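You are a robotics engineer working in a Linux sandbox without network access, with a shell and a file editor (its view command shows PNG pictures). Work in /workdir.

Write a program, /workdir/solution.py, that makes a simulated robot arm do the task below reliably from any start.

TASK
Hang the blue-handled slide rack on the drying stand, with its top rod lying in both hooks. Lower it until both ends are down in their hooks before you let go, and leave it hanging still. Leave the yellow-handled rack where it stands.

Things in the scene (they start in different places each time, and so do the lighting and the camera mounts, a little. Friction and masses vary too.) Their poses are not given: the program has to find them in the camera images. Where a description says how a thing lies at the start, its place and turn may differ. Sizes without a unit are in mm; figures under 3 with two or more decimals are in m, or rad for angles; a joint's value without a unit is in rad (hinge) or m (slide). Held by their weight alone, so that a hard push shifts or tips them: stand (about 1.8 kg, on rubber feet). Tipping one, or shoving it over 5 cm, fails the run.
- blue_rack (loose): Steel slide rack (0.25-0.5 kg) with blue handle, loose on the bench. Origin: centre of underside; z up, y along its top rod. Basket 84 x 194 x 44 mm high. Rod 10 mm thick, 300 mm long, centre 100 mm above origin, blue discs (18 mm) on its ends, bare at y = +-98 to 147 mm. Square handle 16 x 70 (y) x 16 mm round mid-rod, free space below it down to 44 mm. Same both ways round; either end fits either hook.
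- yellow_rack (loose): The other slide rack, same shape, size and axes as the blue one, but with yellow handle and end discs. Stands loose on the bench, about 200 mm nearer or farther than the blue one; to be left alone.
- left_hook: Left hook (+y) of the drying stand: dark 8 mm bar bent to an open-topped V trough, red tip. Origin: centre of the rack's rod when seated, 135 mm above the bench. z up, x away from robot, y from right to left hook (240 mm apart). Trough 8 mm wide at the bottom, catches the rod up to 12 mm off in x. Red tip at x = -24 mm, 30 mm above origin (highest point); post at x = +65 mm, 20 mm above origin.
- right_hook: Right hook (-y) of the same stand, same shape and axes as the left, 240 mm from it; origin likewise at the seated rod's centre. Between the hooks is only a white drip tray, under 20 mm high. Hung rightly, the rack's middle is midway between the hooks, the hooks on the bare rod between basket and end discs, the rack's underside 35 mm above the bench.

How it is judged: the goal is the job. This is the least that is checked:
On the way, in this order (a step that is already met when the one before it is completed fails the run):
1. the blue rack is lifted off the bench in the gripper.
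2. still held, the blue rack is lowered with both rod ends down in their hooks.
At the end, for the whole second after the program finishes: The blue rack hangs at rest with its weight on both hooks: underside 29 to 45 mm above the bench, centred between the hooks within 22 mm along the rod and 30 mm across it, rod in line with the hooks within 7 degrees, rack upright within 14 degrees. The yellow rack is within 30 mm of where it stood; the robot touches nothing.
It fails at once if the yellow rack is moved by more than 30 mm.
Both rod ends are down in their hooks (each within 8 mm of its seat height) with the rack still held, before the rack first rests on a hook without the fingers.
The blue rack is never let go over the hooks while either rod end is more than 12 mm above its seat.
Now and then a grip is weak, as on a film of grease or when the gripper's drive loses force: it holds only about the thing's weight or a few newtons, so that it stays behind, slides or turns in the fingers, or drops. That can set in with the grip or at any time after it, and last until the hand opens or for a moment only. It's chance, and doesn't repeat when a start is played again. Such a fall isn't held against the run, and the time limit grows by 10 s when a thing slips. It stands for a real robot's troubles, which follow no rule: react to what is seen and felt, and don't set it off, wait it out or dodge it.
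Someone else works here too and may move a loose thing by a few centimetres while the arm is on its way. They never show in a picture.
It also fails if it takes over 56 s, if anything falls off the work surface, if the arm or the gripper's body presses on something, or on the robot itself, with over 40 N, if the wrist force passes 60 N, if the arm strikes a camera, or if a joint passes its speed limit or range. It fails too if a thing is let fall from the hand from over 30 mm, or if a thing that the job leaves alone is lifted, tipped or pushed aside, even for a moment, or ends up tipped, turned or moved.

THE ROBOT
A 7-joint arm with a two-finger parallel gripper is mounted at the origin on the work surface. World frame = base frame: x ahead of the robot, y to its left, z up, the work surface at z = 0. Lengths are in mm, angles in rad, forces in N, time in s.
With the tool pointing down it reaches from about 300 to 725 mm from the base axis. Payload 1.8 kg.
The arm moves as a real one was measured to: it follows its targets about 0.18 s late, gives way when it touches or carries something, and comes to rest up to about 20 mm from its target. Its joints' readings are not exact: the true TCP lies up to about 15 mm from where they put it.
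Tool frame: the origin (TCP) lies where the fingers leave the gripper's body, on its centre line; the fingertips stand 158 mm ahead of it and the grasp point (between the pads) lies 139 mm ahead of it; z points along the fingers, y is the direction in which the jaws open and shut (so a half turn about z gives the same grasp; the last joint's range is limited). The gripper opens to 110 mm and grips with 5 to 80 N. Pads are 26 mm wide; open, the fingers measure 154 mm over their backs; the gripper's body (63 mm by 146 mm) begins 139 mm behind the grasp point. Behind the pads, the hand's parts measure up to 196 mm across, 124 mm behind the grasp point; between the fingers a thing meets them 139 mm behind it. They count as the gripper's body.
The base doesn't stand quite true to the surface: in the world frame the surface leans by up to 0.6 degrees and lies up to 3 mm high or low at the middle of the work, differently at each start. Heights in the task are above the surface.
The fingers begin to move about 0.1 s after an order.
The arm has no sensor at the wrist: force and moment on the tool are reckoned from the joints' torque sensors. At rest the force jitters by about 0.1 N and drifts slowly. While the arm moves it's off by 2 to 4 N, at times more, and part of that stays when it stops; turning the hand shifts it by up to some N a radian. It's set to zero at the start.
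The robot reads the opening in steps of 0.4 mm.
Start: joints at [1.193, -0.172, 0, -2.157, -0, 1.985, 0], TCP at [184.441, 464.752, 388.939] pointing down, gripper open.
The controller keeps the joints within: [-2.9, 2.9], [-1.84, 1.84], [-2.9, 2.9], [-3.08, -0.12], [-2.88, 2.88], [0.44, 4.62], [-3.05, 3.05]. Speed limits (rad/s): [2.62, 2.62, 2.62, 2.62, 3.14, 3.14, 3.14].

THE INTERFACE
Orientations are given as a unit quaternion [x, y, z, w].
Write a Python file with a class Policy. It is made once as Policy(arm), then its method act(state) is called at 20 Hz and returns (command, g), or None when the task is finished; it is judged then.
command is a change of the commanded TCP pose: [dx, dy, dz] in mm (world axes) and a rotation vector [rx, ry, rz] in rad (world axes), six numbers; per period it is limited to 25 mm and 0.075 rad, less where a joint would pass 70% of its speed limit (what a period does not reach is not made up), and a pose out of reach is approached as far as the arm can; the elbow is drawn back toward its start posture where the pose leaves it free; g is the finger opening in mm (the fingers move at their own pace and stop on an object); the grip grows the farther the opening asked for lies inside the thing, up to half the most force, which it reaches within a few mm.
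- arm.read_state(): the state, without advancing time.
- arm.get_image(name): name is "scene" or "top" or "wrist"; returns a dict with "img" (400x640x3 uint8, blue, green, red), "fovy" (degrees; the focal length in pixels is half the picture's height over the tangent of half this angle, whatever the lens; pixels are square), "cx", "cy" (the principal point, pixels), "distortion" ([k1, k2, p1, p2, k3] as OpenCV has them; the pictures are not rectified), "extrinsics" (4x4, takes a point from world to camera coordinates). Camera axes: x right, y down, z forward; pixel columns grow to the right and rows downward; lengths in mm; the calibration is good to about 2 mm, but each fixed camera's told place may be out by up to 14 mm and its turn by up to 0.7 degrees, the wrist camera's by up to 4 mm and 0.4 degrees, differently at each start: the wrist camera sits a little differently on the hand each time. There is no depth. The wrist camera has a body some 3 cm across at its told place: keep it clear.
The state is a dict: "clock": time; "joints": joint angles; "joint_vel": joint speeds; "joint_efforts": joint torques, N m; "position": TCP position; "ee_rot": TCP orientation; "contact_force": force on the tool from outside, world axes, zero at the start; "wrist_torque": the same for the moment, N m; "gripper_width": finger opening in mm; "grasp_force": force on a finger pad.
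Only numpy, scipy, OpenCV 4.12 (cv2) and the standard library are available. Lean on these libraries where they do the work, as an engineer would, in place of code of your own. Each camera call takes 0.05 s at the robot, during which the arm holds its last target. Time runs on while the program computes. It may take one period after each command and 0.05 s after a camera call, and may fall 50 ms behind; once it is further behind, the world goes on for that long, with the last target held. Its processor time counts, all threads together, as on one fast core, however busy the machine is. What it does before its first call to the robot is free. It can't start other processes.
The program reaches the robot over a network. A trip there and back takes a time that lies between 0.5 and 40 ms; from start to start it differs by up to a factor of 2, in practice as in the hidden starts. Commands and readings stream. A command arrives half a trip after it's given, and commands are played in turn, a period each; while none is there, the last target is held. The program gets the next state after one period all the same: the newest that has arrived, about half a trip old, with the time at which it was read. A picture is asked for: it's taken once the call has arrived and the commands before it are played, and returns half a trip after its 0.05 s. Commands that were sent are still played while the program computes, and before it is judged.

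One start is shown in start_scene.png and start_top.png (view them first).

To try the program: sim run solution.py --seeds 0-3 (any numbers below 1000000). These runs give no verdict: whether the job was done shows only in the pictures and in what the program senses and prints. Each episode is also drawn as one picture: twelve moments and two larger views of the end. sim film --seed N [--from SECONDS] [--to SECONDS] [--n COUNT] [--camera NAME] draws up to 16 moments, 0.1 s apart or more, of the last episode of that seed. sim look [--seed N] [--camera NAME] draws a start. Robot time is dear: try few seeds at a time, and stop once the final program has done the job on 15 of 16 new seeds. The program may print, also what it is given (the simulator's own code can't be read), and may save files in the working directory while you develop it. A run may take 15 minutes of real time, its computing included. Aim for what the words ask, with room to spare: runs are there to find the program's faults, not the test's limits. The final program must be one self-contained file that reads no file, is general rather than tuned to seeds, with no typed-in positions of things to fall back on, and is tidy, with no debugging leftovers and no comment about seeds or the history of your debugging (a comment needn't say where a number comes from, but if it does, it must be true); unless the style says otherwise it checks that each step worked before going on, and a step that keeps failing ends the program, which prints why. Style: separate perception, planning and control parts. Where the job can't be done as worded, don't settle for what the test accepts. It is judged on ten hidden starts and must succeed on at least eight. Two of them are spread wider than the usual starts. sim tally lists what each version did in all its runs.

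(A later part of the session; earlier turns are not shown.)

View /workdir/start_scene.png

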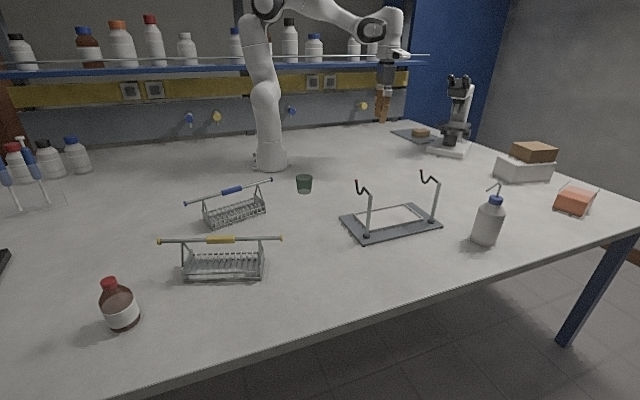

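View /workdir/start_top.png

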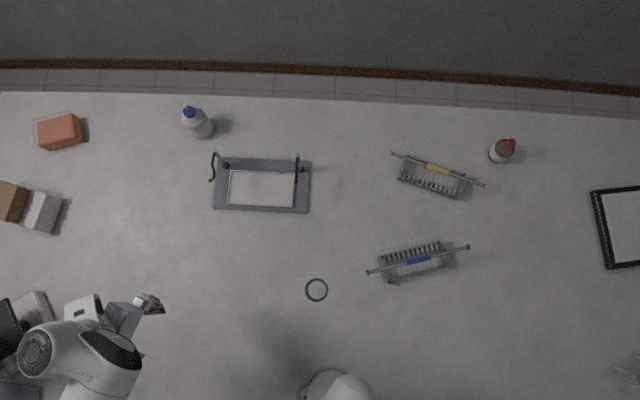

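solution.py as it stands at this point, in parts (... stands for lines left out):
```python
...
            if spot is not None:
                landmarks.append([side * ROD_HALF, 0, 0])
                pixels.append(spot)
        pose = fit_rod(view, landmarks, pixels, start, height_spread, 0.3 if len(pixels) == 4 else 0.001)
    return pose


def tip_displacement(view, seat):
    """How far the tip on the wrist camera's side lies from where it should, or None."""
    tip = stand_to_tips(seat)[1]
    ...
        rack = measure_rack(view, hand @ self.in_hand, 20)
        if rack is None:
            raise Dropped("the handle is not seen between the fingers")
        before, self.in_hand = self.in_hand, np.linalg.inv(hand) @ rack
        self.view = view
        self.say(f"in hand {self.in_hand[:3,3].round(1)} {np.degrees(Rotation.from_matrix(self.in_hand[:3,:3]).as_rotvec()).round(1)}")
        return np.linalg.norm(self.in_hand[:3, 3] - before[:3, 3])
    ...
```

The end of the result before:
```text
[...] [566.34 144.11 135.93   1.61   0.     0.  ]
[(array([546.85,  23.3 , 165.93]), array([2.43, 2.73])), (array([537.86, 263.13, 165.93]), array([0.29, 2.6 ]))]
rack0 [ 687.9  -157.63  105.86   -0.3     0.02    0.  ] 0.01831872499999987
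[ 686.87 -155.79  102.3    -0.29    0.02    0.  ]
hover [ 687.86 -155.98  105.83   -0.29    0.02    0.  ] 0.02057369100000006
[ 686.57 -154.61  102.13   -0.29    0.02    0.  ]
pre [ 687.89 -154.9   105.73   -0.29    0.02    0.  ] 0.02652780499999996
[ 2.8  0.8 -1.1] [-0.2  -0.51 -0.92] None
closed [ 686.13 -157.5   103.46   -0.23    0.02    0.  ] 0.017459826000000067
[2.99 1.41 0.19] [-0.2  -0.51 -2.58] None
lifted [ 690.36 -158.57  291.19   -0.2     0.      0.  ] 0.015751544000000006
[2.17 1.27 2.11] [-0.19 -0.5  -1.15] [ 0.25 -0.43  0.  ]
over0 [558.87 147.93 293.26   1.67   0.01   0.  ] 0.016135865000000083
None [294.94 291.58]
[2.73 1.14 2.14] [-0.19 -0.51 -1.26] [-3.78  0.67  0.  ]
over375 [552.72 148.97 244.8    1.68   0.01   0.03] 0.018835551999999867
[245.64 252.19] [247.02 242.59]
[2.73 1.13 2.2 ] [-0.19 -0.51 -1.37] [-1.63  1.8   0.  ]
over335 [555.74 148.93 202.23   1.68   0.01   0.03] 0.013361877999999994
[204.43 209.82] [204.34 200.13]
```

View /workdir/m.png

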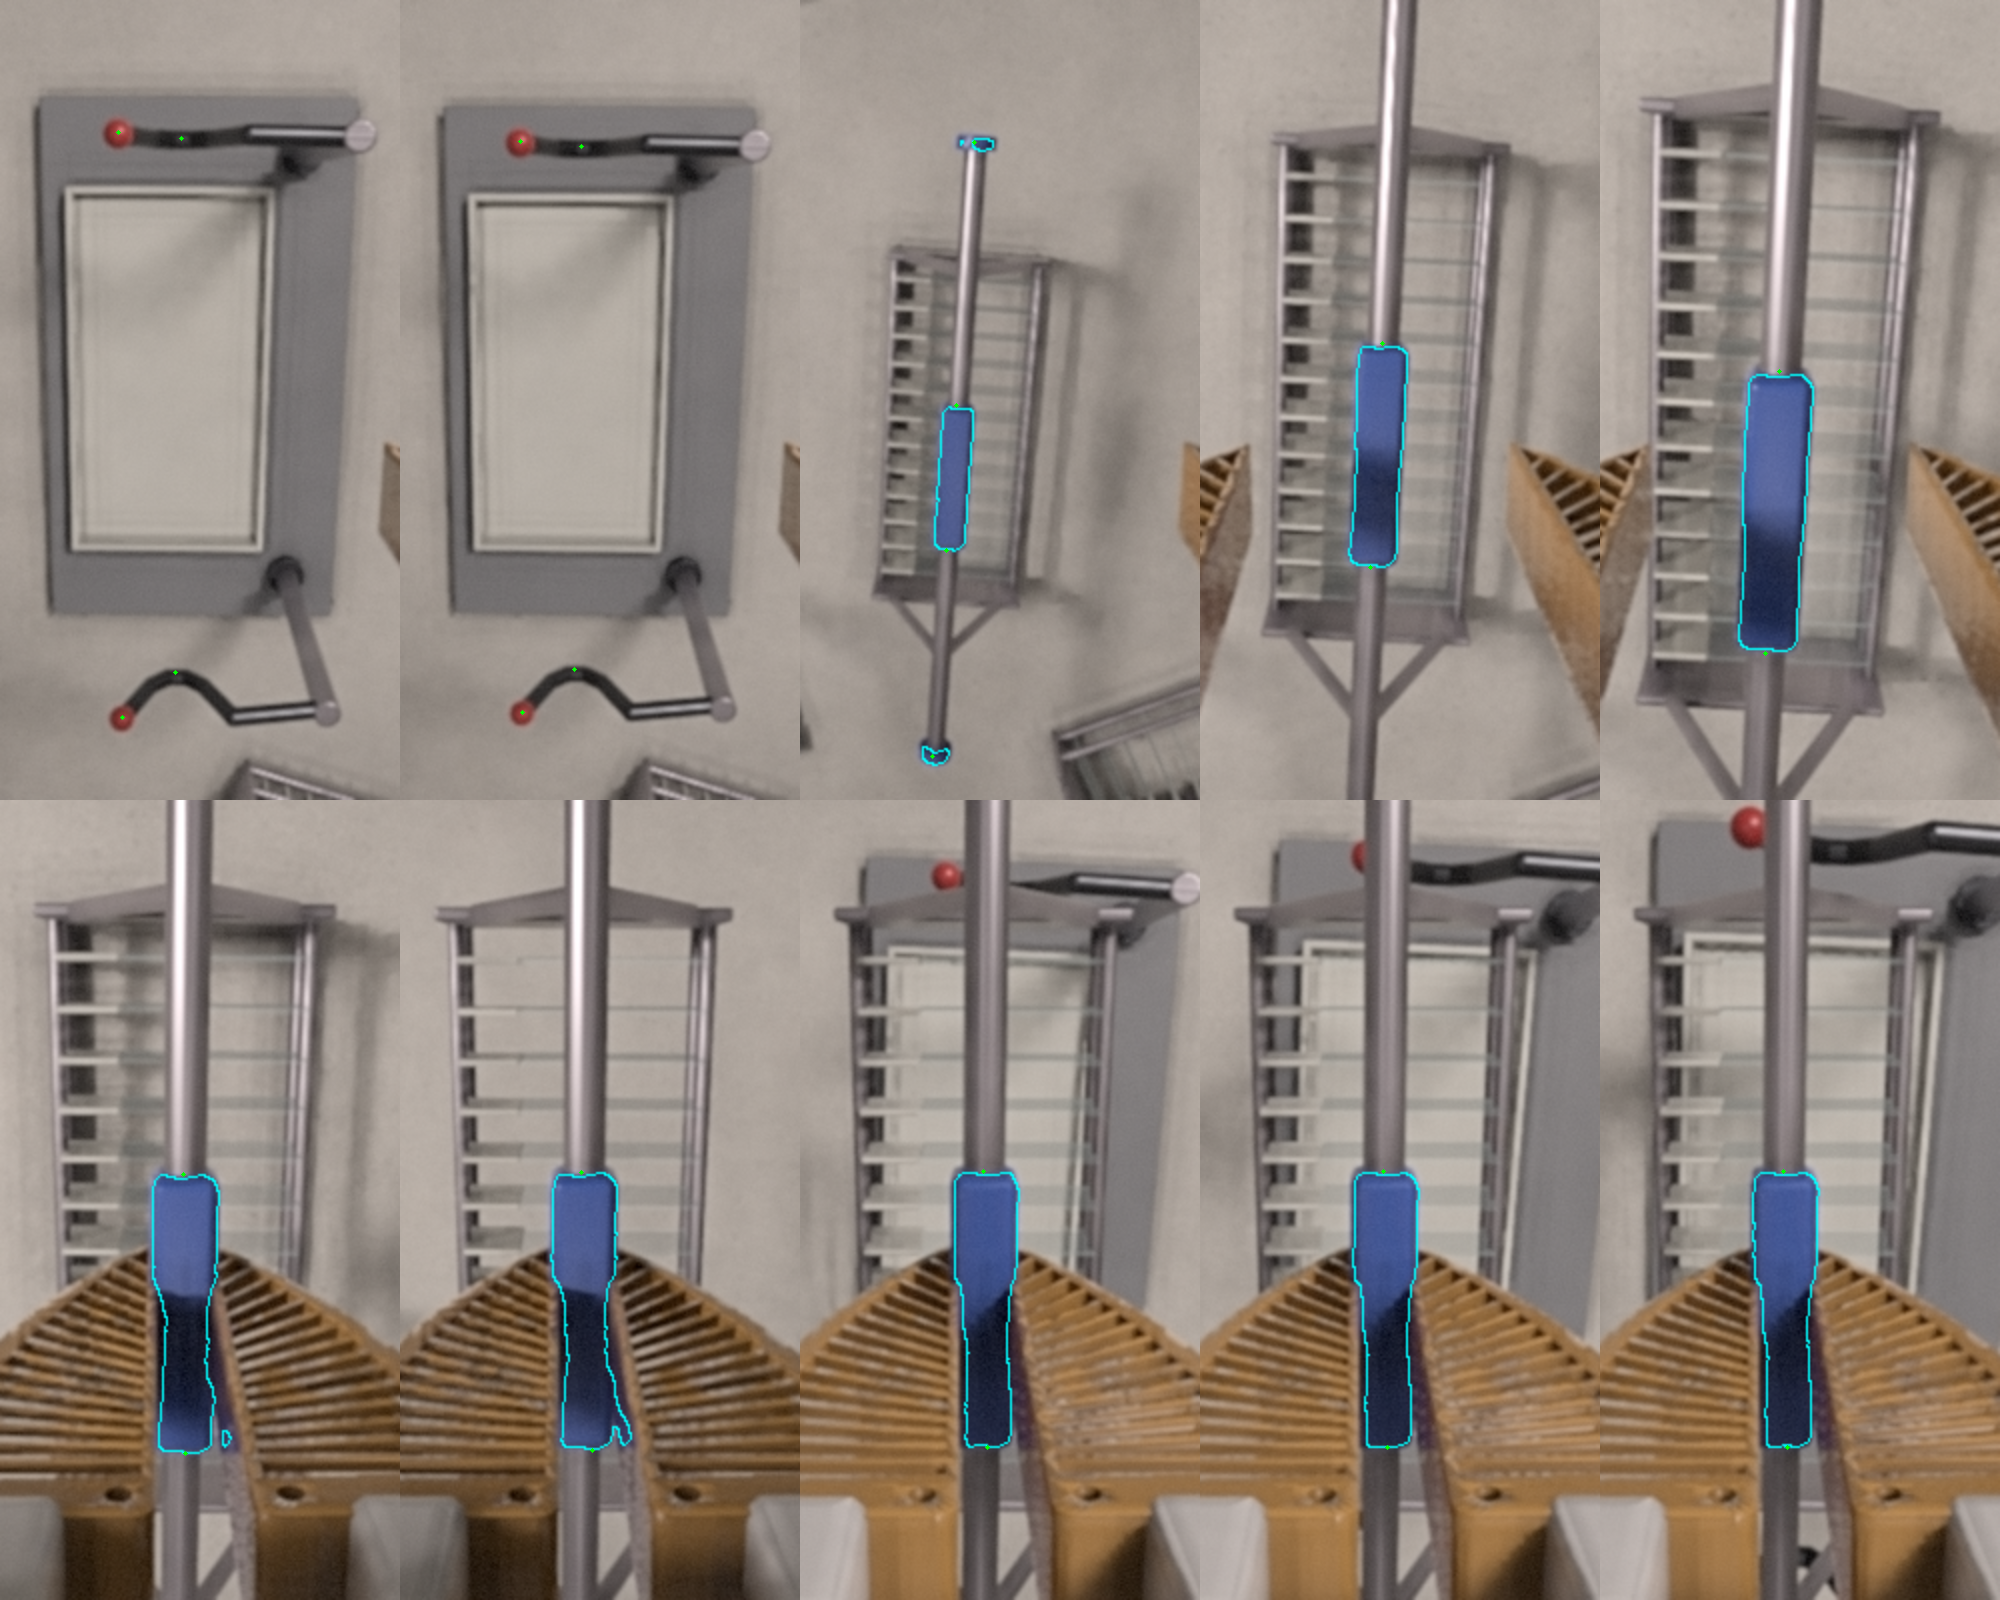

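```bash
cd /workdir; python3 - <<'E'
s=open('solution.py').read()
s=s.replace('''        before, self.in_hand = self.in_hand, np.linalg.inv(hand) @ rack
''','''        before, self.in_hand = self.in_hand, squared(np.linalg.inv(hand) @ rack)
''')
s=s.replace('''def tip_displacement''','''def squared(in_hand):
    """A rod frame in the hand frame, turned flat to the pads about the handle's well-seen end."""
    pose = np.eye(4)
    pose[:3, :3] = Rotation.from_euler("y", -np.arcsin(in_hand[2, 0])).as_matrix()
    pose[:3, 3] = in_hand[:3, 3]
    pose[1, 3] = along_rod(in_hand, HANDLE_HALF)[1, 1]
    return pose


def tip_displacement''')
s=s.replace('''0.3 if len(pixels) == 4 else 0.001)
''','''0.3 if len(pixels) == 4 else 0.001)
        if abs(pose[2, 0]) < 0.06:    # level, as far as one picture can tell
            pose = fit_rod(view, landmarks, pixels, make_pose(pose[:3, 3], yaw_of(pose)), height_spread, 0.0001)
''')
open('solution.py','w').write(s)
E
cat > tail.py <<'E'

import pickle as _p, time as _t
_P=Policy
class _Arm:
    def __init__(s,a): s.a=a; s.pics=[]
    def read_state(s): return s.a.read_state()
    def get_image(s,n):
        d=s.a.get_image(n); s.pics.append((n,d,s.a.read_state())); return d
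class Policy(_P):
    def __init__(s,arm): super().__init__(_Arm(arm)); s.log=[]; s.fn='/workdir/data/r_%d.pkl'%_t.time_ns(); print(s.fn)
    def act(s,st):
        try: r=super().act(st)
        except Exception:
            import traceback; print(traceback.format_exc()); r=None
        s.log.append((st,s.servo.reference.copy(),s.servo.opening,r))
        if r is None: _p.dump((s.log,s.arm.pics),open(s.fn,'wb'))
        return r
E
cat > dev.sh <<'E'
cat solution.py tail.py > dev.py; sim run dev.py --seeds $1
E
cat > lg.py <<'E'
import pickle,glob,sys,numpy as np
from solution import *
np.set_printoptions(precision=1,suppress=True,linewidth=200,floatmode='fixed')
f=sys.argv[1]; f=sorted(glob.glob('data/r_*'))[int(f)] if len(f)<4 else f
log,pics=pickle.load(open(f,'rb'));a,b,k=map(float,sys.argv[2:5])
for st,ref,g,r in [l for l in log if a<=l[0]['clock']<=b][::int(k)]:
    e=-Servo(st)._error(ref)
    print('%.2f'%st['clock'],ref[:3],e[:3],np.degrees(e[3:]),'F',st['contact_force'],'M',st['wrist_torque']*10,g,'%.1f %.1f'%(st['gripper_width'],st['grasp_force']))
E
sh dev.sh 0-1
```

```text
seed 0: ran (25.53 s)
  peaks (forces smoothed over 0.04 s; joint_speed as a share of its limit): {'wrist_N': 11.17, 'joint_speed': 0.44}
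  printed:
    /workdir/data/r_1799214815713320958.pkl
      3.7 s  stand [591.6  147.   140.06   1.27   0.     0.  ] [(array([533.18621785,  39.4610678 , 170.06232376]), array([ 2.42396077, -4.52767928])), (array([604.15112266, 268.72943083, 170.06232376]), array([ 1.65733866, -5.33685908]))]
      6.9 s  rack [ 6.2437e+02 -2.8937e+02  1.1202e+02 -2.1000e-01  0.0000e+00  0.0000e+00]
      9.3 s  rack [ 6.2585e+02 -2.8766e+02  1.1195e+02 -2.0000e-01 -0.0000e+00  0.0000e+00]
     11.5 s  rack [ 6.2665e+02 -2.8684e+02  1.1181e+02 -2.0000e-01 -0.0000e+00  0.0000e+00]
     12.1 s  in hand [-0.1  0.8  4.5] [0.  0.1 0. ]
     13.0 s  in hand [0.6 0.9 5. ] [0.  0.2 0. ]
     16.9 s  in hand [0.7 0.9 4.2] [0.  0.2 0. ]
     16.9 s  tip [ 0.03247862 -0.06952093  0.        ]
     17.0 s  ends None [299.17032523 300.8465986 ]
     19.4 s  in hand [0.6 1.1 3.9] [0.  0.2 0. ]
     19.4 s  tip None
     19.5 s  ends [194.57423416 197.63430574] [193.17297791 193.20945548]
     21.4 s  in hand [0.8 0.7 3.7] [0.  0.2 0. ]
     21.4 s  support 14.4 off [[-121.1   -2.7   -4.4]
     [ 118.9   -1.1   -3.9]]
     21.4 s  ends [145.21681863 143.16476397] [144.57546531 143.8576068 ]
     24.1 s  rack [590.92 142.85 149.42   1.27   0.     0.  ]
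     24.2 s  ends [146.57815059 145.19945937]
     24.2 s  done: the rack hangs in both hooks
seed 1: ran (25.05 s)
  peaks (forces smoothed over 0.04 s; joint_speed as a share of its limit): {'wrist_N': 12.12, 'joint_speed': 0.38}
  printed:
    /workdir/data/r_1799214815713312611.pkl
      3.9 s  stand [673.77 150.24 138.87   1.83   0.     0.  ] [(array([681.3166537 ,  28.09584109, 168.86983214]), array([2.5057   , 4.3181841])), (array([619.82671686, 260.0850384 , 168.86983214]), array([0.75267827, 3.48081759]))]
      6.2 s  rack [ 685.21 -229.47  112.4     2.33    0.      0.  ]
      8.7 s  rack [ 683.97 -225.11  112.35    2.33   -0.      0.  ]
     11.0 s  rack [ 683.63 -223.05  112.24    2.33   -0.      0.  ]
     11.6 s  in hand [ 1.7 -2.6  3.9] [0.  0.4 0. ]
     12.7 s  in hand [ 1.4 -2.5  4.6] [0.  0.4 0. ]
     16.4 s  in hand [ 1.2 -3.5  4.3] [0.  0.4 0. ]
     16.4 s  tip [ 0.47489336 -0.935707    0.        ]
     16.4 s  ends None [299.91960258 296.96408416]
     18.6 s  in hand [ 1.5 -2.6  4.1] [0.  0.4 0. ]
     18.6 s  tip None
     18.7 s  ends [192.86593813 200.7891143 ] [191.54209049 191.47659034]
     20.7 s  in hand [ 1.5 -2.9  4.2] [0.  0.4 0. ]
     20.7 s  support 13.6 off [[-119.7   -0.6   -2. ]
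     [ 120.3   -0.9   -2.1]]
     20.8 s  ends None [140.84592621 140.9240045 ]
     23.6 s  rack [675.1  145.67 146.63   1.83   0.     0.  ]
     23.7 s  ends None
     23.7 s  done: the rack hangs in both hooks
seed 0 drawn, picture: /workdir/pics/film_5_0.png
seed 1 drawn, picture: /workdir/pics/film_5_1.png
2 run
```

View /workdir/pics/film_5_1.png

```bash
cd /workdir; python3 lg.py -1 0 16.5 4;  python3 lg.py -1 16.5 22.5 2; python3 lg.py -2 18.5 22 2
```

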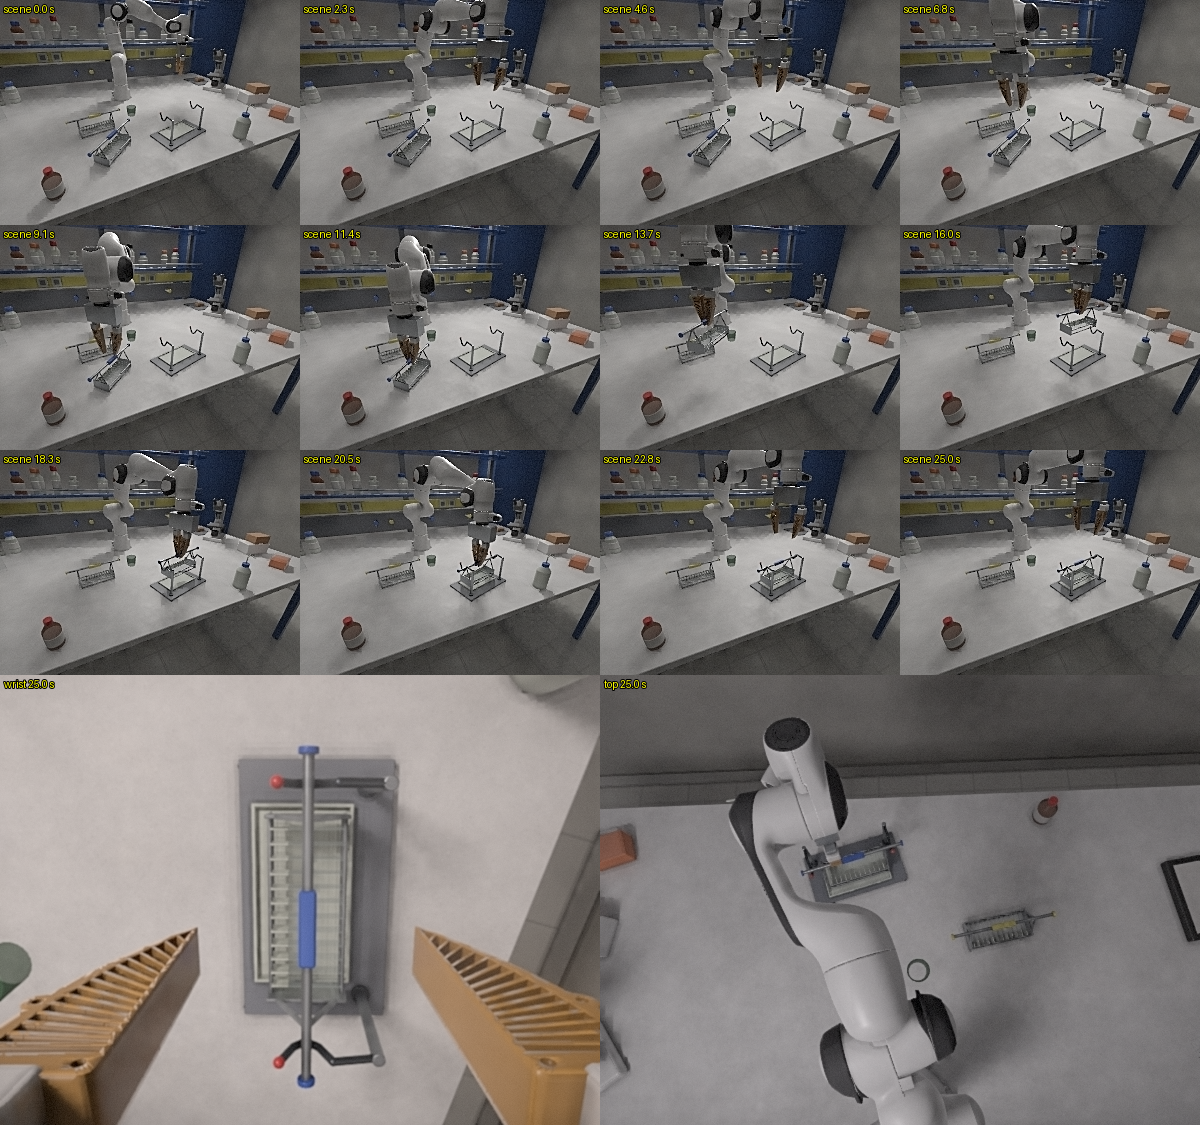

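```text
0.00 [185.1 463.8 253.5] [-0.8  0.6 -0.1] [-0.0  0.0 -0.0] F [0.0 0.0 0.0] M [-0.0 -0.0 -0.1] 110.0 110.4 0.0
0.27 [203.0 451.5 255.5] [-18.7  12.8  -2.1] [-0.0  0.0 -0.2] F [-0.2 -0.2  0.1] M [-0.5  0.2  0.0] 110.0 110.0 0.0
0.47 [240.5 425.9 259.7] [-48.2  35.1  -6.3] [-0.0  0.1 -0.9] F [-3.7  0.2 -2.4] M [-0.4  4.8  0.6] 110.0 110.0 0.0
0.67 [292.1 390.7 265.5] [-64.5  54.1 -10.8] [ 0.1  0.2 -1.2] F [-2.2  1.1 -1.0] M [0.8 3.0 0.1] 110.0 110.0 0.0
0.87 [352.4 349.5 272.2] [-68.4  60.7 -12.1] [ 0.4 -0.1 -1.3] F [-1.1  0.4 -0.4] M [0.1 1.6 0.4] 110.0 110.0 0.0
1.07 [416.1 305.9 279.4] [-73.8  54.9 -13.0] [ 0.6 -0.2 -1.2] F [-0.8 -0.1 -0.4] M [-0.9  1.4  0.2] 110.0 110.0 0.0
1.27 [477.8 263.8 286.3] [-80.5  45.8  -9.7] [ 1.0 -0.2 -1.0] F [-1.3  0.1  0.7] M [-0.3  2.8  0.3] 110.0 110.0 0.0
1.47 [532.1 226.7 292.4] [-77.7  35.7  -2.8] [ 0.8 -0.8 -0.7] F [-1.3  0.2  0.1] M [-0.3  2.3  0.1] 110.0 110.0 0.0
1.67 [573.6 198.4 297.0] [-63.0  26.0  -0.1] [ 0.0 -1.0 -0.5] F [-1.9  2.4 -1.4] M [ 3.2  3.3 -0.6] 110.0 110.0 0.0
1.87 [596.9 182.4 299.6] [-37.6  15.7  -1.4] [-0.5 -0.6 -0.4] F [-1.4  1.6 -1.4] M [ 2.0  2.4 -0.4] 110.0 110.0 0.0
2.07 [600.1 180.3 300.0] [-5.3  1.3 -3.6] [-1.0 -0.1 -0.2] F [-1.3 -0.4 -2.4] M [-1.3  2.0  0.3] 110.0 110.0 0.0
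2.27 [600.1 180.3 300.0] [ 9.7 -1.9 -5.7] [-1.3  0.2 -0.1] F [-2.8  0.7 -1.2] M [1.1 4.6 0.5] 110.0 110.0 0.0
2.47 [600.1 180.3 300.0] [10.1  3.4 -4.2] [-1.0  0.3  0.3] F [-1.9  0.8 -1.4] M [0.4 2.6 0.1] 110.0 110.0 0.0
2.67 [600.1 180.3 300.0] [10.0  5.3 -3.0] [-0.6  0.3  0.5] F [-0.8  0.4 -1.7] M [-0.3  0.7  0.1] 110.0 110.0 0.0
2.87 [600.1 180.3 300.0] [9.9 4.5 0.5] [-0.1  0.2  0.4] F [-1.6 -0.4 -1.3] M [-1.9  2.1  0.6] 110.0 110.0 0.0
3.07 [600.1 180.3 300.0] [7.3 3.7 3.3] [0.4 0.2 0.3] F [ 1.5  1.0 -1.5] M [ 0.3 -3.2 -0.8] 110.0 110.0 0.0
3.27 [600.1 180.3 300.0] [1.6 3.2 3.1] [0.7 0.6 0.4] F [-0.3  0.1  0.3] M [-0.8  0.5  0.1] 110.0 110.0 0.0
3.47 [600.1 180.3 300.0] [-3.3  2.2  1.9] [0.7 0.9 0.6] F [-2.7  1.3  0.5] M [1.1 4.6 0.2] 110.0 110.0 0.0
3.83 [601.4 171.6 300.0] [-7.8  8.3  0.5] [0.3 1.1 2.4] F [-2.0  0.7 -1.1] M [0.2 2.4 0.1] 110.0 110.0 0.0
4.03 [606.5 136.7 300.0] [-12.0  39.4   0.4] [0.2 1.1 7.7] F [-2.5  3.4 -0.5] M [ 4.4  3.5 -0.4] 110.0 110.0 0.0
4.23 [614.7  81.6 300.0] [-13.1  70.0   0.0] [-0.0  0.7 12.8] F [-0.1  0.8 -0.4] M [ 0.2 -0.1  0.2] 110.0 110.0 0.0
4.43 [624.9  13.3 300.0] [-12.7  86.2   0.1] [-0.2  0.3 16.3] F [ 1.3  2.5 -0.4] M [ 3.2 -2.4 -1.1] 110.0 110.0 0.0
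4.63 [635.9 -61.2 300.0] [-15.4  88.6   1.2] [-0.6  0.1 17.9] F [ 1.5  0.3 -1.1] M [-0.1 -2.5 -0.4] 110.0 110.0 0.0
4.83 [ 646.8 -134.8  300.0] [-24.9  85.0   1.9] [-1.0 -0.0 17.9] F [ 3.4 -1.5 -1.0] M [-2.9 -5.7 -1.6] 110.0 110.0 0.0
5.03 [ 656.6 -200.4  300.0] [-23.6  79.4   2.4] [-0.8 -1.0 16.0] F [ 5.7 -3.6  1.1] M [-5.4 -9.3 -2.9] 110.0 110.0 0.0
5.23 [ 664.1 -251.2  300.0] [-17.6  65.3   1.2] [-0.6 -1.2 12.3] F [ 6.0 -4.6 -1.0] M [-8.1 -9.3 -3.5] 110.0 110.0 0.0
5.43 [ 668.3 -279.9  300.0] [-11.0  40.0   0.3] [-0.2 -0.4  7.0] F [ 6.0 -9.0 -0.9] M [-15.4  -9.7  -4.2] 110.0 110.0 0.0
5.63 [ 668.9 -283.8  300.0] [-2.6  6.8 -0.5] [-0.2  0.4  1.0] F [ 5.0 -7.4 -1.1] M [-13.2  -8.4  -3.6] 110.0 110.0 0.0
5.83 [ 668.9 -283.8  300.0] [ 6.9 -5.2 -4.5] [-0.3  0.5 -0.9] F [ 5.5 -6.8 -1.6] M [-12.2  -9.2  -3.7] 110.0 110.0 0.0
6.03 [ 668.9 -283.8  300.0] [13.5 -0.2 -6.0] [ 0.1  0.0 -0.8] F [ 5.8 -6.7 -1.1] M [-12.3  -9.6  -4.1] 110.0 110.0 0.0
6.23 [ 668.9 -283.8  300.0] [13.8  1.0 -4.3] [-0.1  0.0 -0.4] F [ 6.3 -7.6 -2.2] M [-14.2 -10.3  -4.7] 110.0 110.0 0.0
6.43 [ 668.9 -283.8  300.0] [11.6 -1.0  0.1] [-0.2 -0.1 -0.3] F [ 6.5 -7.0 -0.7] M [-12.5 -11.0  -4.6] 110.0 110.0 0.0
6.63 [ 668.9 -283.8  300.0] [ 5.8 -1.2  2.5] [ 0.0  0.2 -0.3] F [ 5.8 -6.9 -0.4] M [-12.4  -9.9  -4.1] 110.0 110.0 0.0
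6.92 [ 667.2 -284.0  294.9] [1.9 0.4 7.4] [ 0.3  0.5 -0.2] F [ 5.0 -5.9 -0.7] M [-10.8  -8.8  -3.7] 56.0 110.0 0.0
7.12 [ 656.2 -285.4  262.0] [12.3  1.9 37.8] [ 0.2  0.3 -0.2] F [ 4.8 -5.6  0.5] M [-10.3  -8.3  -3.5] 56.0 77.9 0.0
7.32 [ 640.8 -287.3  216.1] [27.6 -1.5 61.6] [-0.3 -0.5 -0.6] F [ 6.3 -8.6  0.6] M [-15.3 -10.3  -4.8] 56.0 56.3 0.0
7.52 [ 628.0 -288.9  178.0] [28.6 -3.9 53.3] [-0.2 -0.3 -1.4] F [ 7.1 -6.7  0.1] M [-11.5 -12.0  -4.6] 56.0 55.9 0.0
7.72 [ 624.4 -289.4  167.0] [11.5 -1.9 15.0] [ 0.2  0.4 -1.5] F [ 6.3 -7.5 -2.5] M [-13.9 -10.9  -4.8] 56.0 55.9 0.0
7.92 [ 624.4 -289.4  167.0] [ -5.2   2.9 -10.2] [ 0.6  1.1 -1.0] F [ 6.6 -6.8 -2.4] M [-12.6 -11.6  -4.9] 56.0 55.9 0.0
8.12 [ 624.4 -289.4  167.0] [-9.1  6.4 -5.6] [ 0.6  0.8 -0.4] F [ 6.3 -7.0 -1.1] M [-13.0 -10.9  -4.6] 56.0 55.9 0.0
8.32 [ 624.4 -289.4  167.0] [-7.7  6.5  3.3] [ 0.4  0.1 -0.1] F [ 4.6 -7.6  0.8] M [-13.1  -8.0  -3.9] 56.0 55.9 0.0
8.52 [ 624.4 -289.4  167.0] [-7.0  5.1  4.7] [ 0.2 -0.1  0.1] F [ 5.1 -7.9  0.4] M [-13.5  -8.7  -4.1] 56.0 55.9 0.0
8.72 [ 624.4 -289.4  167.0] [-7.0  4.1  4.6] [ 0.1 -0.2  0.2] F [ 5.1 -7.7 -0.0] M [-13.4  -8.4  -4.0] 56.0 55.9 0.0
8.92 [ 624.4 -289.4  167.0] [-7.0  3.7  4.0] [ 0.1 -0.2  0.3] F [ 5.2 -7.4  0.2] M [-12.9  -8.8  -4.2] 56.0 55.9 0.0
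9.12 [ 624.4 -289.4  167.0] [-6.7  3.4  1.5] [ 0.1 -0.1  0.4] F [ 4.1 -8.5 -0.1] M [-14.6  -7.1  -3.7] 56.0 55.9 0.0
9.40 [ 624.5 -289.2  162.9] [-3.5  1.5  3.3] [ 0.0 -0.1  0.4] F [ 5.3 -7.4 -0.3] M [-12.9  -8.8  -4.1] 56.0 55.9 0.0
9.60 [ 625.1 -288.5  139.5] [-2.2 -0.3 25.2] [-0.0 -0.1  0.2] F [ 5.0 -8.2  0.1] M [-14.3  -8.4  -4.0] 56.0 55.9 0.0
9.80 [ 625.7 -287.8  116.0] [ 0.6 -2.0 36.4] [-0.1 -0.2 -0.0] F [ 6.0 -8.1  1.3] M [-13.9 -10.2  -4.6] 56.0 55.9 0.0
10.00 [ 625.8 -287.7  111.9] [ 4.6 -3.1 13.4] [-0.1 -0.1  0.1] F [ 4.6 -8.6 -1.3] M [-15.1  -7.6  -3.8] 56.0 55.9 0.0
10.20 [ 625.8 -287.7  111.9] [ 4.3 -2.5 -6.2] [-0.0  0.3  0.2] F [ 6.1 -7.5 -1.9] M [-13.3 -10.1  -4.4] 56.0 55.9 0.0
10.40 [ 625.8 -287.7  111.9] [ 4.4 -2.5 -7.7] [0.0 0.2 0.2] F [ 6.2 -7.9 -0.3] M [-13.7 -10.8  -4.6] 56.0 55.9 0.0
10.60 [ 625.8 -287.7  111.9] [ 5.0 -2.8 -6.3] [0.0 0.1 0.2] F [ 6.0 -7.5 -0.5] M [-13.2 -10.2  -4.3] 56.0 55.9 0.0
10.80 [ 625.8 -287.7  111.9] [ 5.3 -2.9 -2.9] [-0.0 -0.1  0.3] F [ 5.8 -7.4  0.1] M [-12.8  -9.8  -4.3] 56.0 55.9 0.0
11.00 [ 625.8 -287.7  111.9] [ 3.6 -1.9 -0.3] [-0.0 -0.2  0.3] F [ 6.2 -6.8 -1.3] M [-12.5 -10.1  -4.5] 56.0 55.9 0.0
11.20 [ 625.8 -287.7  111.9] [ 1.3 -0.6  0.8] [ 0.0 -0.1  0.3] F [ 5.1 -7.6 -2.0] M [-14.3  -8.2  -4.2] 56.0 55.9 0.0
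11.40 [ 625.8 -287.7  111.9] [-0.4  0.2  0.7] [0.1 0.0 0.4] F [ 4.4 -7.6 -1.9] M [-13.8  -7.1  -3.6] 0.0 55.9 0.0
11.68 [ 625.8 -287.7  111.9] [-1.2  0.5  0.2] [0.1 0.1 0.3] F [ 4.9 -7.2 -1.8] M [-13.6  -8.0  -3.7] 0.0 42.0 0.0
11.88 [ 625.8 -287.7  111.9] [-1.3  0.8 -0.1] [0.0 0.1 0.4] F [ 5.8 -6.9 -2.4] M [-14.1  -9.6  -4.2] 0.0 13.6 40.0
12.17 [ 625.8 -287.7  116.3] [-1.4  0.7 -4.5] [0.1 0.1 0.4] F [ 6.1 -6.9 -2.5] M [-14.1 -10.0  -4.3] 0.0 13.6 40.0
12.37 [ 625.8 -287.7  132.7] [ -1.4   0.4 -20.6] [0.0 0.1 0.3] F [ 5.6 -6.7 -4.9] M [-13.1  -9.1  -4.0] 0.0 13.6 40.0
12.57 [ 625.8 -287.7  133.9] [  0.2  -0.1 -16.6] [-0.1 -0.3  0.2] F [ 6.3 -6.4 -5.0] M [-11.9 -10.1  -4.3] 0.0 13.6 40.0
12.77 [ 625.8 -287.7  133.9] [ 2.7 -0.8 -6.7] [-0.4 -1.0  0.1] F [ 6.6 -5.6 -3.9] M [-10.2 -10.6  -4.3] 0.0 13.6 40.0
13.05 [ 625.8 -287.7  139.2] [-0.2  0.6 -7.3] [-0.2 -0.6  0.0] F [ 7.2 -8.0 -3.7] M [-14.0 -11.6  -5.2] 0.0 13.6 40.0
13.25 [ 625.8 -287.7  174.4] [ -1.9   1.2 -41.2] [-0.1 -0.3  0.0] F [ 5.9 -8.1 -5.6] M [-14.9  -9.5  -4.8] 0.0 13.6 40.0
13.45 [ 625.8 -287.7  226.3] [ -2.7   1.6 -72.6] [0.2 0.3 0.1] F [ 4.1 -6.1 -5.9] M [-11.4  -6.8  -3.1] 0.0 13.6 40.0
13.65 [ 625.8 -287.7  275.8] [ -1.3   1.2 -69.7] [0.3 0.4 0.1] F [ 5.0 -8.5 -6.6] M [-16.4  -7.9  -4.2] 0.0 13.6 40.0
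13.85 [ 625.8 -287.7  303.7] [ -1.7   1.4 -34.5] [0.1 0.0 0.1] F [ 5.1 -6.2 -0.9] M [-10.4  -8.9  -3.7] 0.0 13.6 40.0
14.05 [ 625.1 -278.1  305.1] [-1.7 -8.2  7.4] [-0.1 -0.4 -1.8] F [ 5.7 -6.1 -2.3] M [-11.4  -9.2  -4.1] 0.0 13.6 40.0
14.25 [ 622.0 -240.0  305.1] [  2.7 -44.0  14.8] [-0.2 -0.6 -8.8] F [ 4.9 -7.9 -3.0] M [-14.0  -7.6  -4.2] 0.0 13.6 40.0
14.45 [ 617.1 -180.7  305.1] [ 11.2 -78.9   5.6] [  0.4   0.5 -15.9] F [ 5.5 -8.9 -4.2] M [-16.4  -9.6  -3.9] 0.0 13.6 40.0
14.65 [ 611.3 -108.6  305.1] [ 20.1 -96.2  -2.4] [  0.8   1.2 -19.5] F [ 6.8 -6.0 -6.4] M [-12.5 -12.1  -3.7] 0.0 13.6 40.0
14.85 [605.1 -32.3 305.1] [ 21.9 -93.3  -0.7] [  0.8   1.0 -20.2] F [ 5.7 -4.2 -5.3] M [ -9.4 -10.4  -2.8] 0.0 13.6 40.0
15.05 [599.2  39.7 305.1] [ 12.6 -80.1   4.1] [  0.7   0.7 -18.6] F [ 3.2 -2.9 -2.2] M [-5.5 -5.7 -1.0] 0.0 13.6 40.0
15.25 [594.4  99.0 305.1] [ -0.2 -64.9   4.5] [  0.4   0.3 -15.2] F [ 1.8 -0.1 -4.1] M [-1.8 -3.5 -0.7] 0.0 13.6 40.0
15.45 [591.3 137.1 305.1] [ -9.2 -44.6   1.3] [  0.2   0.1 -10.0] F [-0.4  2.2 -3.9] M [ 2.4  0.8 -0.3] 0.0 13.6 40.0
15.65 [590.5 146.7 305.1] [-14.4 -15.8  -0.1] [ 0.1 -0.2 -3.1] F [ 0.3  1.8 -5.1] M [ 1.7 -1.1 -0.3] 0.0 13.6 40.0
15.85 [590.5 146.7 305.1] [-16.5  -1.6  -0.9] [-0.1 -0.4  0.6] F [-3.5  1.2 -3.9] M [1.0 5.7 0.9] 0.0 13.6 40.0
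16.05 [590.5 146.7 305.1] [-14.2  -4.2  -2.9] [-0.2 -0.3  1.0] F [-2.7  1.4 -3.8] M [ 1.3  4.8 -0.1] 0.0 13.6 40.0
16.25 [590.5 146.7 305.1] [-8.4 -5.8 -2.9] [-0.1 -0.4  0.8] F [-2.3  0.4 -2.7] M [0.2 4.7 0.3] 0.0 13.6 40.0
16.45 [590.5 146.7 305.1] [-2.2 -3.1 -2.0] [ 0.0 -0.8  0.9] F [-1.5  0.6 -4.2] M [-0.1  2.5  0.2] 0.0 13.6 40.0
16.50 [590.5 146.7 305.1] [-0.7 -2.3 -1.7] [ 0.1 -0.8  0.9] F [-0.9  1.1 -4.5] M [ 0.7  1.5 -0.3] 0.0 13.6 40.0
16.60 [590.5 146.7 305.1] [ 2.0 -0.8 -1.4] [ 0.1 -1.0  1.0] F [-1.2  1.4 -4.2] M [ 1.1  2.1 -0.3] 0.0 13.6 40.0
16.70 [590.5 146.7 305.1] [ 4.3  0.2 -1.2] [ 0.2 -1.1  1.0] F [-2.6  1.6 -4.6] M [1.3 4.6 0.2] 0.0 13.6 40.0
16.80 [590.5 146.7 304.0] [ 5.8  0.7 -0.0] [ 0.2 -1.1  1.0] F [-1.9  1.2 -5.6] M [0.3 2.7 0.2] 0.0 13.6 40.0
17.07 [590.5 146.7 296.1] [5.6 0.1 8.3] [ 0.0 -0.8  1.0] F [-1.5  0.4 -4.5] M [-0.4  2.5  0.2] 0.0 13.6 40.0
17.17 [590.5 146.7 282.4] [ 5.6  0.0 22.0] [ 0.0 -0.7  1.0] F [-1.7  0.4 -4.3] M [-0.7  2.8  0.5] 0.0 13.6 40.0
17.27 [590.5 146.6 264.9] [ 5.5 -0.2 37.9] [-0.0 -0.6  1.0] F [-1.4 -0.3 -4.1] M [-2.0  1.7  0.5] 0.0 13.6 40.0
17.37 [590.5 146.6 245.9] [ 4.0 -0.7 51.2] [-0.2 -0.0  0.9] F [-0.7 -0.9 -2.5] M [-2.3  0.6  0.7] 0.0 13.6 40.0
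17.47 [590.5 146.6 227.4] [ 2.0 -1.2 57.3] [-0.3  0.6  0.7] F [-2.6 -2.2 -3.1] M [-4.9  3.8  1.6] 0.0 13.6 40.0
17.57 [590.5 146.6 211.5] [ 1.8 -1.0 54.7] [-0.3  0.8  0.6] F [-1.6  1.0 -5.3] M [0.0 0.9 0.1] 0.0 13.6 40.0
17.67 [590.5 146.6 200.4] [ 1.8 -0.4 43.6] [-0.3  0.8  0.4] F [-2.7  0.1 -3.6] M [-0.6  3.8  0.7] 0.0 13.6 40.0
17.77 [590.5 146.6 196.2] [ 1.1 -0.0 25.5] [-0.2  0.9  0.3] F [-2.1  1.3 -4.9] M [1.2 2.0 0.0] 0.0 13.6 40.0
17.87 [590.5 146.6 196.2] [-0.3  0.1  6.7] [-0.2  1.0  0.2] F [-1.6  0.4 -5.9] M [-0.4  1.3  0.5] 0.0 13.6 40.0
17.97 [590.5 146.6 196.2] [-1.8 -0.2 -5.6] [-0.2  1.1  0.1] F [-0.2  0.2 -4.3] M [-0.2 -0.1 -0.0] 0.0 13.6 40.0
18.07 [590.5 146.6 196.2] [ -2.6  -0.6 -10.0] [-0.2  1.1  0.0] F [ 0.0  1.1 -3.2] M [ 1.1  0.1 -0.6] 0.0 13.6 40.0
18.17 [590.5 146.6 196.2] [-1.5 -0.5 -9.8] [-0.2  0.9  0.0] F [ 0.2  1.1 -3.7] M [ 1.2 -1.1 -0.6] 0.0 13.6 40.0
18.27 [590.5 146.6 196.2] [-0.2 -0.4 -8.4] [-0.2  0.6  0.0] F [-1.2  0.2 -4.3] M [-0.5  1.2  0.3] 0.0 13.6 40.0
18.37 [590.5 146.6 196.2] [ 0.5 -0.4 -6.4] [-0.2  0.3  0.0] F [-1.5 -1.3 -4.3] M [-3.0  1.8  1.0] 0.0 13.6 40.0
18.47 [590.5 146.6 196.2] [ 1.1 -0.6 -4.1] [-0.3  0.1 -0.0] F [-0.6 -0.8 -3.2] M [-1.9  0.8  0.5] 0.0 13.6 40.0
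18.57 [590.5 146.6 196.2] [ 1.7 -0.6 -2.0] [-0.3 -0.1 -0.0] F [-0.6 -0.0 -2.9] M [-0.7  1.1  0.2] 0.0 13.6 40.0
18.67 [590.5 146.6 196.2] [ 2.1 -0.7 -0.3] [-0.3 -0.3 -0.0] F [-1.6  0.6 -4.3] M [0.1 2.2 0.1] 0.0 13.6 40.0
18.77 [590.5 146.6 196.2] [ 2.3 -0.8  0.7] [-0.3 -0.4 -0.0] F [-1.9  0.7 -4.6] M [0.1 2.8 0.2] 0.0 13.6 40.0
18.87 [590.5 146.6 196.2] [ 2.5 -1.0  1.1] [-0.3 -0.4 -0.0] F [-1.6  0.3 -4.5] M [-0.5  2.3  0.3] 0.0 13.6 40.0
18.97 [590.5 146.6 196.2] [ 2.5 -1.1  1.1] [-0.4 -0.4 -0.0] F [-1.2  0.0 -4.7] M [-0.9  1.5  0.2] 0.0 13.6 40.0
19.07 [590.5 146.6 196.2] [ 2.5 -1.2  1.1] [-0.4 -0.4 -0.1] F [-1.1 -0.2 -4.7] M [-1.5  1.4  0.4] 0.0 13.6 40.0
19.17 [590.5 146.6 196.2] [ 2.4 -1.0  1.1] [-0.3 -0.4 -0.1] F [-1.1  0.4 -4.6] M [-0.3  1.5  0.2] 0.0 13.6 40.0
19.27 [590.5 146.6 196.2] [ 2.3 -0.6  1.0] [-0.3 -0.4 -0.2] F [-1.0  0.6 -4.7] M [ 0.1  1.4 -0.1] 0.0 13.6 40.0
19.37 [590.5 146.6 192.7] [ 2.2 -0.3  4.5] [-0.2 -0.4 -0.2] F [-1.9  0.0 -5.3] M [-1.3  2.4  0.5] 0.0 13.6 40.0
19.63 [590.5 146.6 185.7] [ 1.8  0.2 11.2] [-0.1 -0.3 -0.3] F [-0.6  1.1 -4.4] M [ 0.8  0.9 -0.2] 0.0 13.6 40.0
19.73 [590.5 146.6 178.7] [ 1.2  0.0 17.4] [-0.1 -0.2 -0.4] F [-0.2  1.3 -3.1] M [ 1.3 -0.1 -0.3] 0.0 13.6 40.0
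19.83 [590.5 146.6 171.7] [-1.0 -0.5 21.4] [-0.2  0.0 -0.4] F [-0.8  0.8 -3.6] M [ 0.4  1.2 -0.2] 0.0 13.6 40.0
19.93 [590.5 146.6 164.7] [-3.0 -1.0 23.0] [-0.2  0.1 -0.4] F [-1.2  1.0 -2.9] M [ 0.8  2.0 -0.3] 0.0 13.6 40.0
20.03 [590.5 146.6 159.5] [-4.8 -1.4 21.7] [-0.2  0.1 -0.4] F [-1.6  1.6 -2.8] M [ 2.1  2.6 -0.3] 0.0 13.6 40.0
20.13 [590.5 146.6 156.0] [-5.8 -1.6 17.7] [-0.2  0.1 -0.4] F [-1.6  1.7 -2.9] M [ 2.3  2.8 -0.5] 0.0 13.6 40.0
20.23 [590.5 146.6 152.5] [-6.1 -1.5 13.5] [-0.1  0.1 -0.4] F [-1.9 -0.1 -4.5] M [-1.2  2.5  0.3] 0.0 13.6 40.0
20.33 [590.5 146.6 149.0] [-5.7 -1.4 10.4] [-0.1  0.1 -0.4] F [-0.9  0.1 -3.8] M [-0.7  1.3  0.2] 0.0 13.6 40.0
20.43 [590.5 146.6 145.5] [-4.6 -1.1  8.7] [-0.1  0.1 -0.4] F [ 0.1 -0.7 -4.3] M [-2.2 -0.7  0.4] 0.0 13.6 40.0
20.53 [590.5 146.6 142.0] [-3.3 -0.7  8.1] [-0.1  0.1 -0.4] F [ 0.7 -0.6 -3.1] M [-3.9 -1.7  0.7] 0.0 13.6 40.0
20.63 [590.5 146.6 138.5] [-2.0 -0.7  9.7] [-0.1 -0.0 -0.4] F [-1.4  0.2  1.2] M [-1.0  4.5  2.7] 0.0 13.6 40.1
20.73 [590.5 146.6 135.0] [-2.0 -0.6 13.2] [-0.1 -0.0 -0.4] F [-1.2  0.1  2.2] M [-2.5  4.6  2.4] 0.0 13.6 40.0
20.83 [590.5 146.6 131.5] [-2.0 -0.6 16.7] [-0.1 -0.0 -0.4] F [-1.9 -0.4  4.1] M [-3.3  6.7  2.3] 0.0 13.6 40.0
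20.93 [590.5 146.6 129.7] [-2.0 -0.6 18.3] [-0.1 -0.1 -0.4] F [-3.0 -0.4  5.9] M [-3.4  9.9  2.7] 0.0 13.6 40.0
21.03 [590.5 146.6 129.7] [-2.0 -0.6 18.2] [-0.1 -0.1 -0.4] F [-3.7 -0.6  8.8] M [-4.3 12.4  2.5] 0.0 13.6 40.0
21.13 [590.5 146.6 129.7] [-2.0 -0.6 18.2] [-0.1 -0.1 -0.4] F [-4.0 -0.7  9.3] M [-4.2 13.4  2.7] 0.0 13.6 40.0
21.23 [590.5 146.6 129.7] [-2.0 -0.6 18.2] [-0.2 -0.1 -0.4] F [-4.0 -0.6  9.6] M [-4.0 13.4  2.7] 0.0 13.6 40.0
21.50 [590.5 146.6 129.7] [-2.0 -0.6 18.1] [-0.2 -0.1 -0.4] F [-4.2 -0.2 10.0] M [-3.1 14.0  2.3] 56.0 13.6 40.0
21.60 [590.5 146.6 129.7] [-1.9 -0.6 18.1] [-0.2 -0.1 -0.4] F [-2.3  0.2  6.1] M [-2.0  7.9  0.2] 56.0 15.5 4.9
21.70 [590.5 146.6 129.7] [-0.4  0.2 14.7] [ 0.0 -0.5 -0.5] F [-0.9  0.9 -0.2] M [0.8 1.4 0.1] 56.0 44.6 0.0
21.80 [590.5 146.6 129.7] [-0.6  0.1  9.1] [ 0.1 -0.5 -0.5] F [-0.2  2.0 -0.2] M [ 3.0  0.8 -0.9] 56.0 54.4 0.0
21.90 [590.5 146.6 131.0] [-1.0 -0.1  4.1] [ 0.0 -0.3 -0.5] F [-0.7  0.5  0.3] M [ 0.5  1.8 -0.2] 56.0 55.9 0.0
22.00 [590.5 146.6 140.1] [-1.0 -0.1 -6.2] [ 0.0 -0.3 -0.5] F [-1.5  1.0  0.3] M [0.9 3.2 0.1] 56.0 55.9 0.0
22.10 [590.5 146.6 155.7] [ -1.0  -0.0 -21.7] [ 0.0 -0.3 -0.5] F [-1.8  1.0  0.5] M [1.3 3.6 0.1] 56.0 55.9 0.0
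22.20 [590.5 146.6 174.8] [ -0.5   0.2 -40.2] [ 0.0 -0.4 -0.6] F [-2.0  1.2 -1.1] M [1.4 3.7 0.0] 56.0 55.9 0.0
22.30 [590.5 146.6 194.5] [  2.7   1.0 -55.0] [ 0.2 -0.8 -0.6] F [-0.6  0.8 -1.6] M [ 0.6  1.2 -0.2] 56.0 55.9 0.0
22.40 [590.5 146.6 212.2] [  5.3   1.5 -60.5] [ 0.2 -1.1 -0.6] F [-1.6  2.0 -1.9] M [ 2.3  2.8 -0.4] 56.0 55.9 0.0
22.50 [590.5 146.6 224.9] [  6.2   1.5 -54.1] [ 0.1 -1.0 -0.6] F [-0.2  0.6 -1.9] M [0.0 0.4 0.1] 56.0 55.9 0.0
18.71 [677.4 150.0 188.2] [1.5 0.4 7.3] [ 0.0 -0.2  0.0] F [ 2.3  2.4 -3.8] M [-0.3 -0.6 -1.9] 0.0 13.6 40.0
18.81 [677.4 150.0 181.2] [ 1.3  0.3 14.0] [ 0.0 -0.2  0.0] F [ 2.7  2.4 -3.6] M [-0.5 -1.3 -2.2] 0.0 13.6 40.0
18.91 [677.4 150.0 174.2] [ 0.1  0.0 19.2] [ 0.0 -0.0 -0.0] F [ 2.8  1.5 -3.0] M [-0.4 -0.8 -2.3] 0.0 13.6 40.0
19.01 [677.4 150.0 167.2] [-1.4 -0.3 21.6] [-0.0  0.1  0.0] F [ 2.7  1.5 -3.2] M [-0.4 -1.1 -2.3] 0.0 13.6 40.0
19.11 [677.4 150.0 160.2] [-2.7 -0.6 22.1] [-0.0  0.2  0.0] F [ 2.9  2.3 -4.3] M [-0.6 -1.2 -2.3] 0.0 13.6 40.0
19.21 [677.4 150.0 156.7] [-4.2 -1.0 18.4] [-0.0  0.2  0.0] F [ 2.4  3.2 -3.5] M [ 0.3 -0.9 -1.9] 0.0 13.6 40.0
19.31 [677.4 150.0 153.2] [-5.5 -1.3 14.8] [-0.1  0.2  0.0] F [ 3.9  3.8 -4.8] M [-0.5 -1.2 -3.3] 0.0 13.6 40.0
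19.41 [677.4 150.0 149.7] [-6.2 -1.5 12.0] [-0.1  0.2  0.0] F [ 3.5  2.4 -5.2] M [-1.2 -1.0 -2.9] 0.0 13.6 40.0
19.51 [677.4 150.0 146.2] [-6.1 -1.5 10.5] [-0.1  0.2  0.0] F [ 2.6  2.4 -4.1] M [-0.5 -0.9 -2.3] 0.0 13.6 40.0
19.61 [677.4 150.0 142.7] [-5.3 -1.4  9.9] [-0.0  0.2  0.0] F [ 2.3  3.1 -4.0] M [ 0.1 -1.1 -1.9] 0.0 13.6 40.0
19.71 [677.4 150.0 139.2] [-4.5 -1.2  9.7] [-0.0  0.1  0.0] F [ 1.3  2.7 -4.1] M [-0.4 -0.9 -1.1] 0.0 13.6 40.0
19.81 [677.4 150.0 135.7] [-2.6 -0.7 10.9] [ 0.0 -0.2  0.0] F [ 2.0  2.3 -3.6] M [-0.7 -3.1 -0.9] 0.0 13.6 40.0
19.91 [677.4 150.0 132.2] [-1.7 -0.5 13.6] [ 0.1 -0.3  0.1] F [ 1.4  1.6 -0.6] M [-1.7  1.0 -1.4] 0.0 13.6 40.0
20.01 [677.4 150.0 128.7] [-1.7 -0.5 17.0] [ 0.1 -0.3  0.1] F [0.8 1.4 1.2] M [-2.3  2.7 -1.1] 0.0 13.6 40.0
20.11 [677.4 150.0 125.2] [-1.6 -0.5 20.3] [ 0.1 -0.3  0.1] F [0.3 1.4 3.0] M [-2.8  4.7 -1.4] 0.0 13.6 40.0
20.21 [677.4 150.0 121.7] [-1.4 -0.4 23.7] [ 0.1 -0.4  0.1] F [-0.6  1.3  5.8] M [-3.2  7.5 -0.9] 0.0 13.6 40.0
20.31 [677.4 150.0 120.0] [-1.3 -0.4 25.3] [ 0.1 -0.4  0.1] F [-1.1  1.2  7.5] M [-3.9  9.7 -1.0] 0.0 13.6 40.0
20.41 [677.4 150.0 120.0] [-1.3 -0.4 25.2] [ 0.1 -0.4  0.1] F [-1.8  1.1  9.7] M [-4.5 11.9 -1.0] 0.0 13.6 40.0
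20.51 [677.4 150.0 120.0] [-1.3 -0.4 25.2] [ 0.1 -0.4  0.1] F [-1.8  1.0  9.9] M [-4.6 12.6 -0.9] 0.0 13.6 40.0
20.61 [677.4 150.0 120.0] [-1.3 -0.4 25.2] [ 0.1 -0.4  0.1] F [-1.8  0.9 10.0] M [-4.7 12.4 -1.2] 0.0 13.6 40.0
20.87 [677.4 150.0 120.0] [-1.3 -0.4 25.2] [ 0.1 -0.4  0.1] F [-1.9  0.8 10.2] M [-4.7 12.6 -0.9] 56.0 13.6 40.0
20.97 [677.4 150.0 120.0] [-1.3 -0.4 25.2] [ 0.1 -0.4  0.1] F [0.2 1.2 6.3] M [-3.1  6.1 -1.4] 56.0 15.5 4.8
21.07 [677.4 150.0 120.0] [-0.5 -0.0 20.3] [ 0.2 -0.7  0.1] F [2.5 1.3 0.5] M [-0.5 -0.7 -2.2] 56.0 44.6 0.0
21.17 [677.4 150.0 120.0] [-1.6 -0.2 12.8] [ 0.2 -0.5  0.1] F [ 4.3  2.2 -1.7] M [-1.2 -0.8 -3.6] 56.0 54.4 0.0
21.27 [677.4 150.0 121.2] [-2.3 -0.4  6.6] [ 0.1 -0.4  0.1] F [ 2.7  4.3 -1.1] M [-0.0 -0.3 -2.1] 56.0 55.9 0.0
21.37 [677.4 150.0 130.4] [-2.3 -0.5 -4.0] [ 0.1 -0.3  0.1] F [ 2.6  4.1 -0.1] M [ 0.3 -0.6 -2.1] 56.0 55.9 0.0
21.47 [677.4 150.0 145.9] [ -2.2  -0.5 -19.5] [ 0.1 -0.3  0.1] F [2.2 4.0 0.2] M [ 0.4  0.0 -1.9] 56.0 55.9 0.0
21.57 [677.4 150.0 165.0] [ -1.5  -0.3 -37.8] [ 0.1 -0.4  0.1] F [ 3.1  3.7 -0.3] M [ 0.4  0.0 -2.8] 56.0 55.9 0.0
21.67 [677.4 150.0 184.8] [  2.0   0.4 -52.5] [ 0.3 -0.9  0.1] F [ 1.5  3.0 -0.9] M [ 0.1 -0.3 -1.0] 56.0 55.9 0.0
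21.77 [677.4 150.0 202.4] [  4.8   0.9 -58.2] [ 0.3 -1.2  0.0] F [ 4.7  3.5 -1.5] M [-0.2 -0.8 -3.8] 56.0 55.9 0.0
21.87 [677.4 150.0 215.1] [  5.7   0.9 -52.0] [ 0.2 -1.1  0.0] F [ 2.1  3.5 -1.2] M [-0.6 -0.4 -1.5] 56.0 55.9 0.0
21.97 [677.4 150.0 220.0] [  5.4   0.7 -34.1] [ 0.2 -1.1 -0.0] F [ 1.4  3.1 -2.3] M [-2.2 -0.1 -0.9] 56.0 55.9 0.0
```

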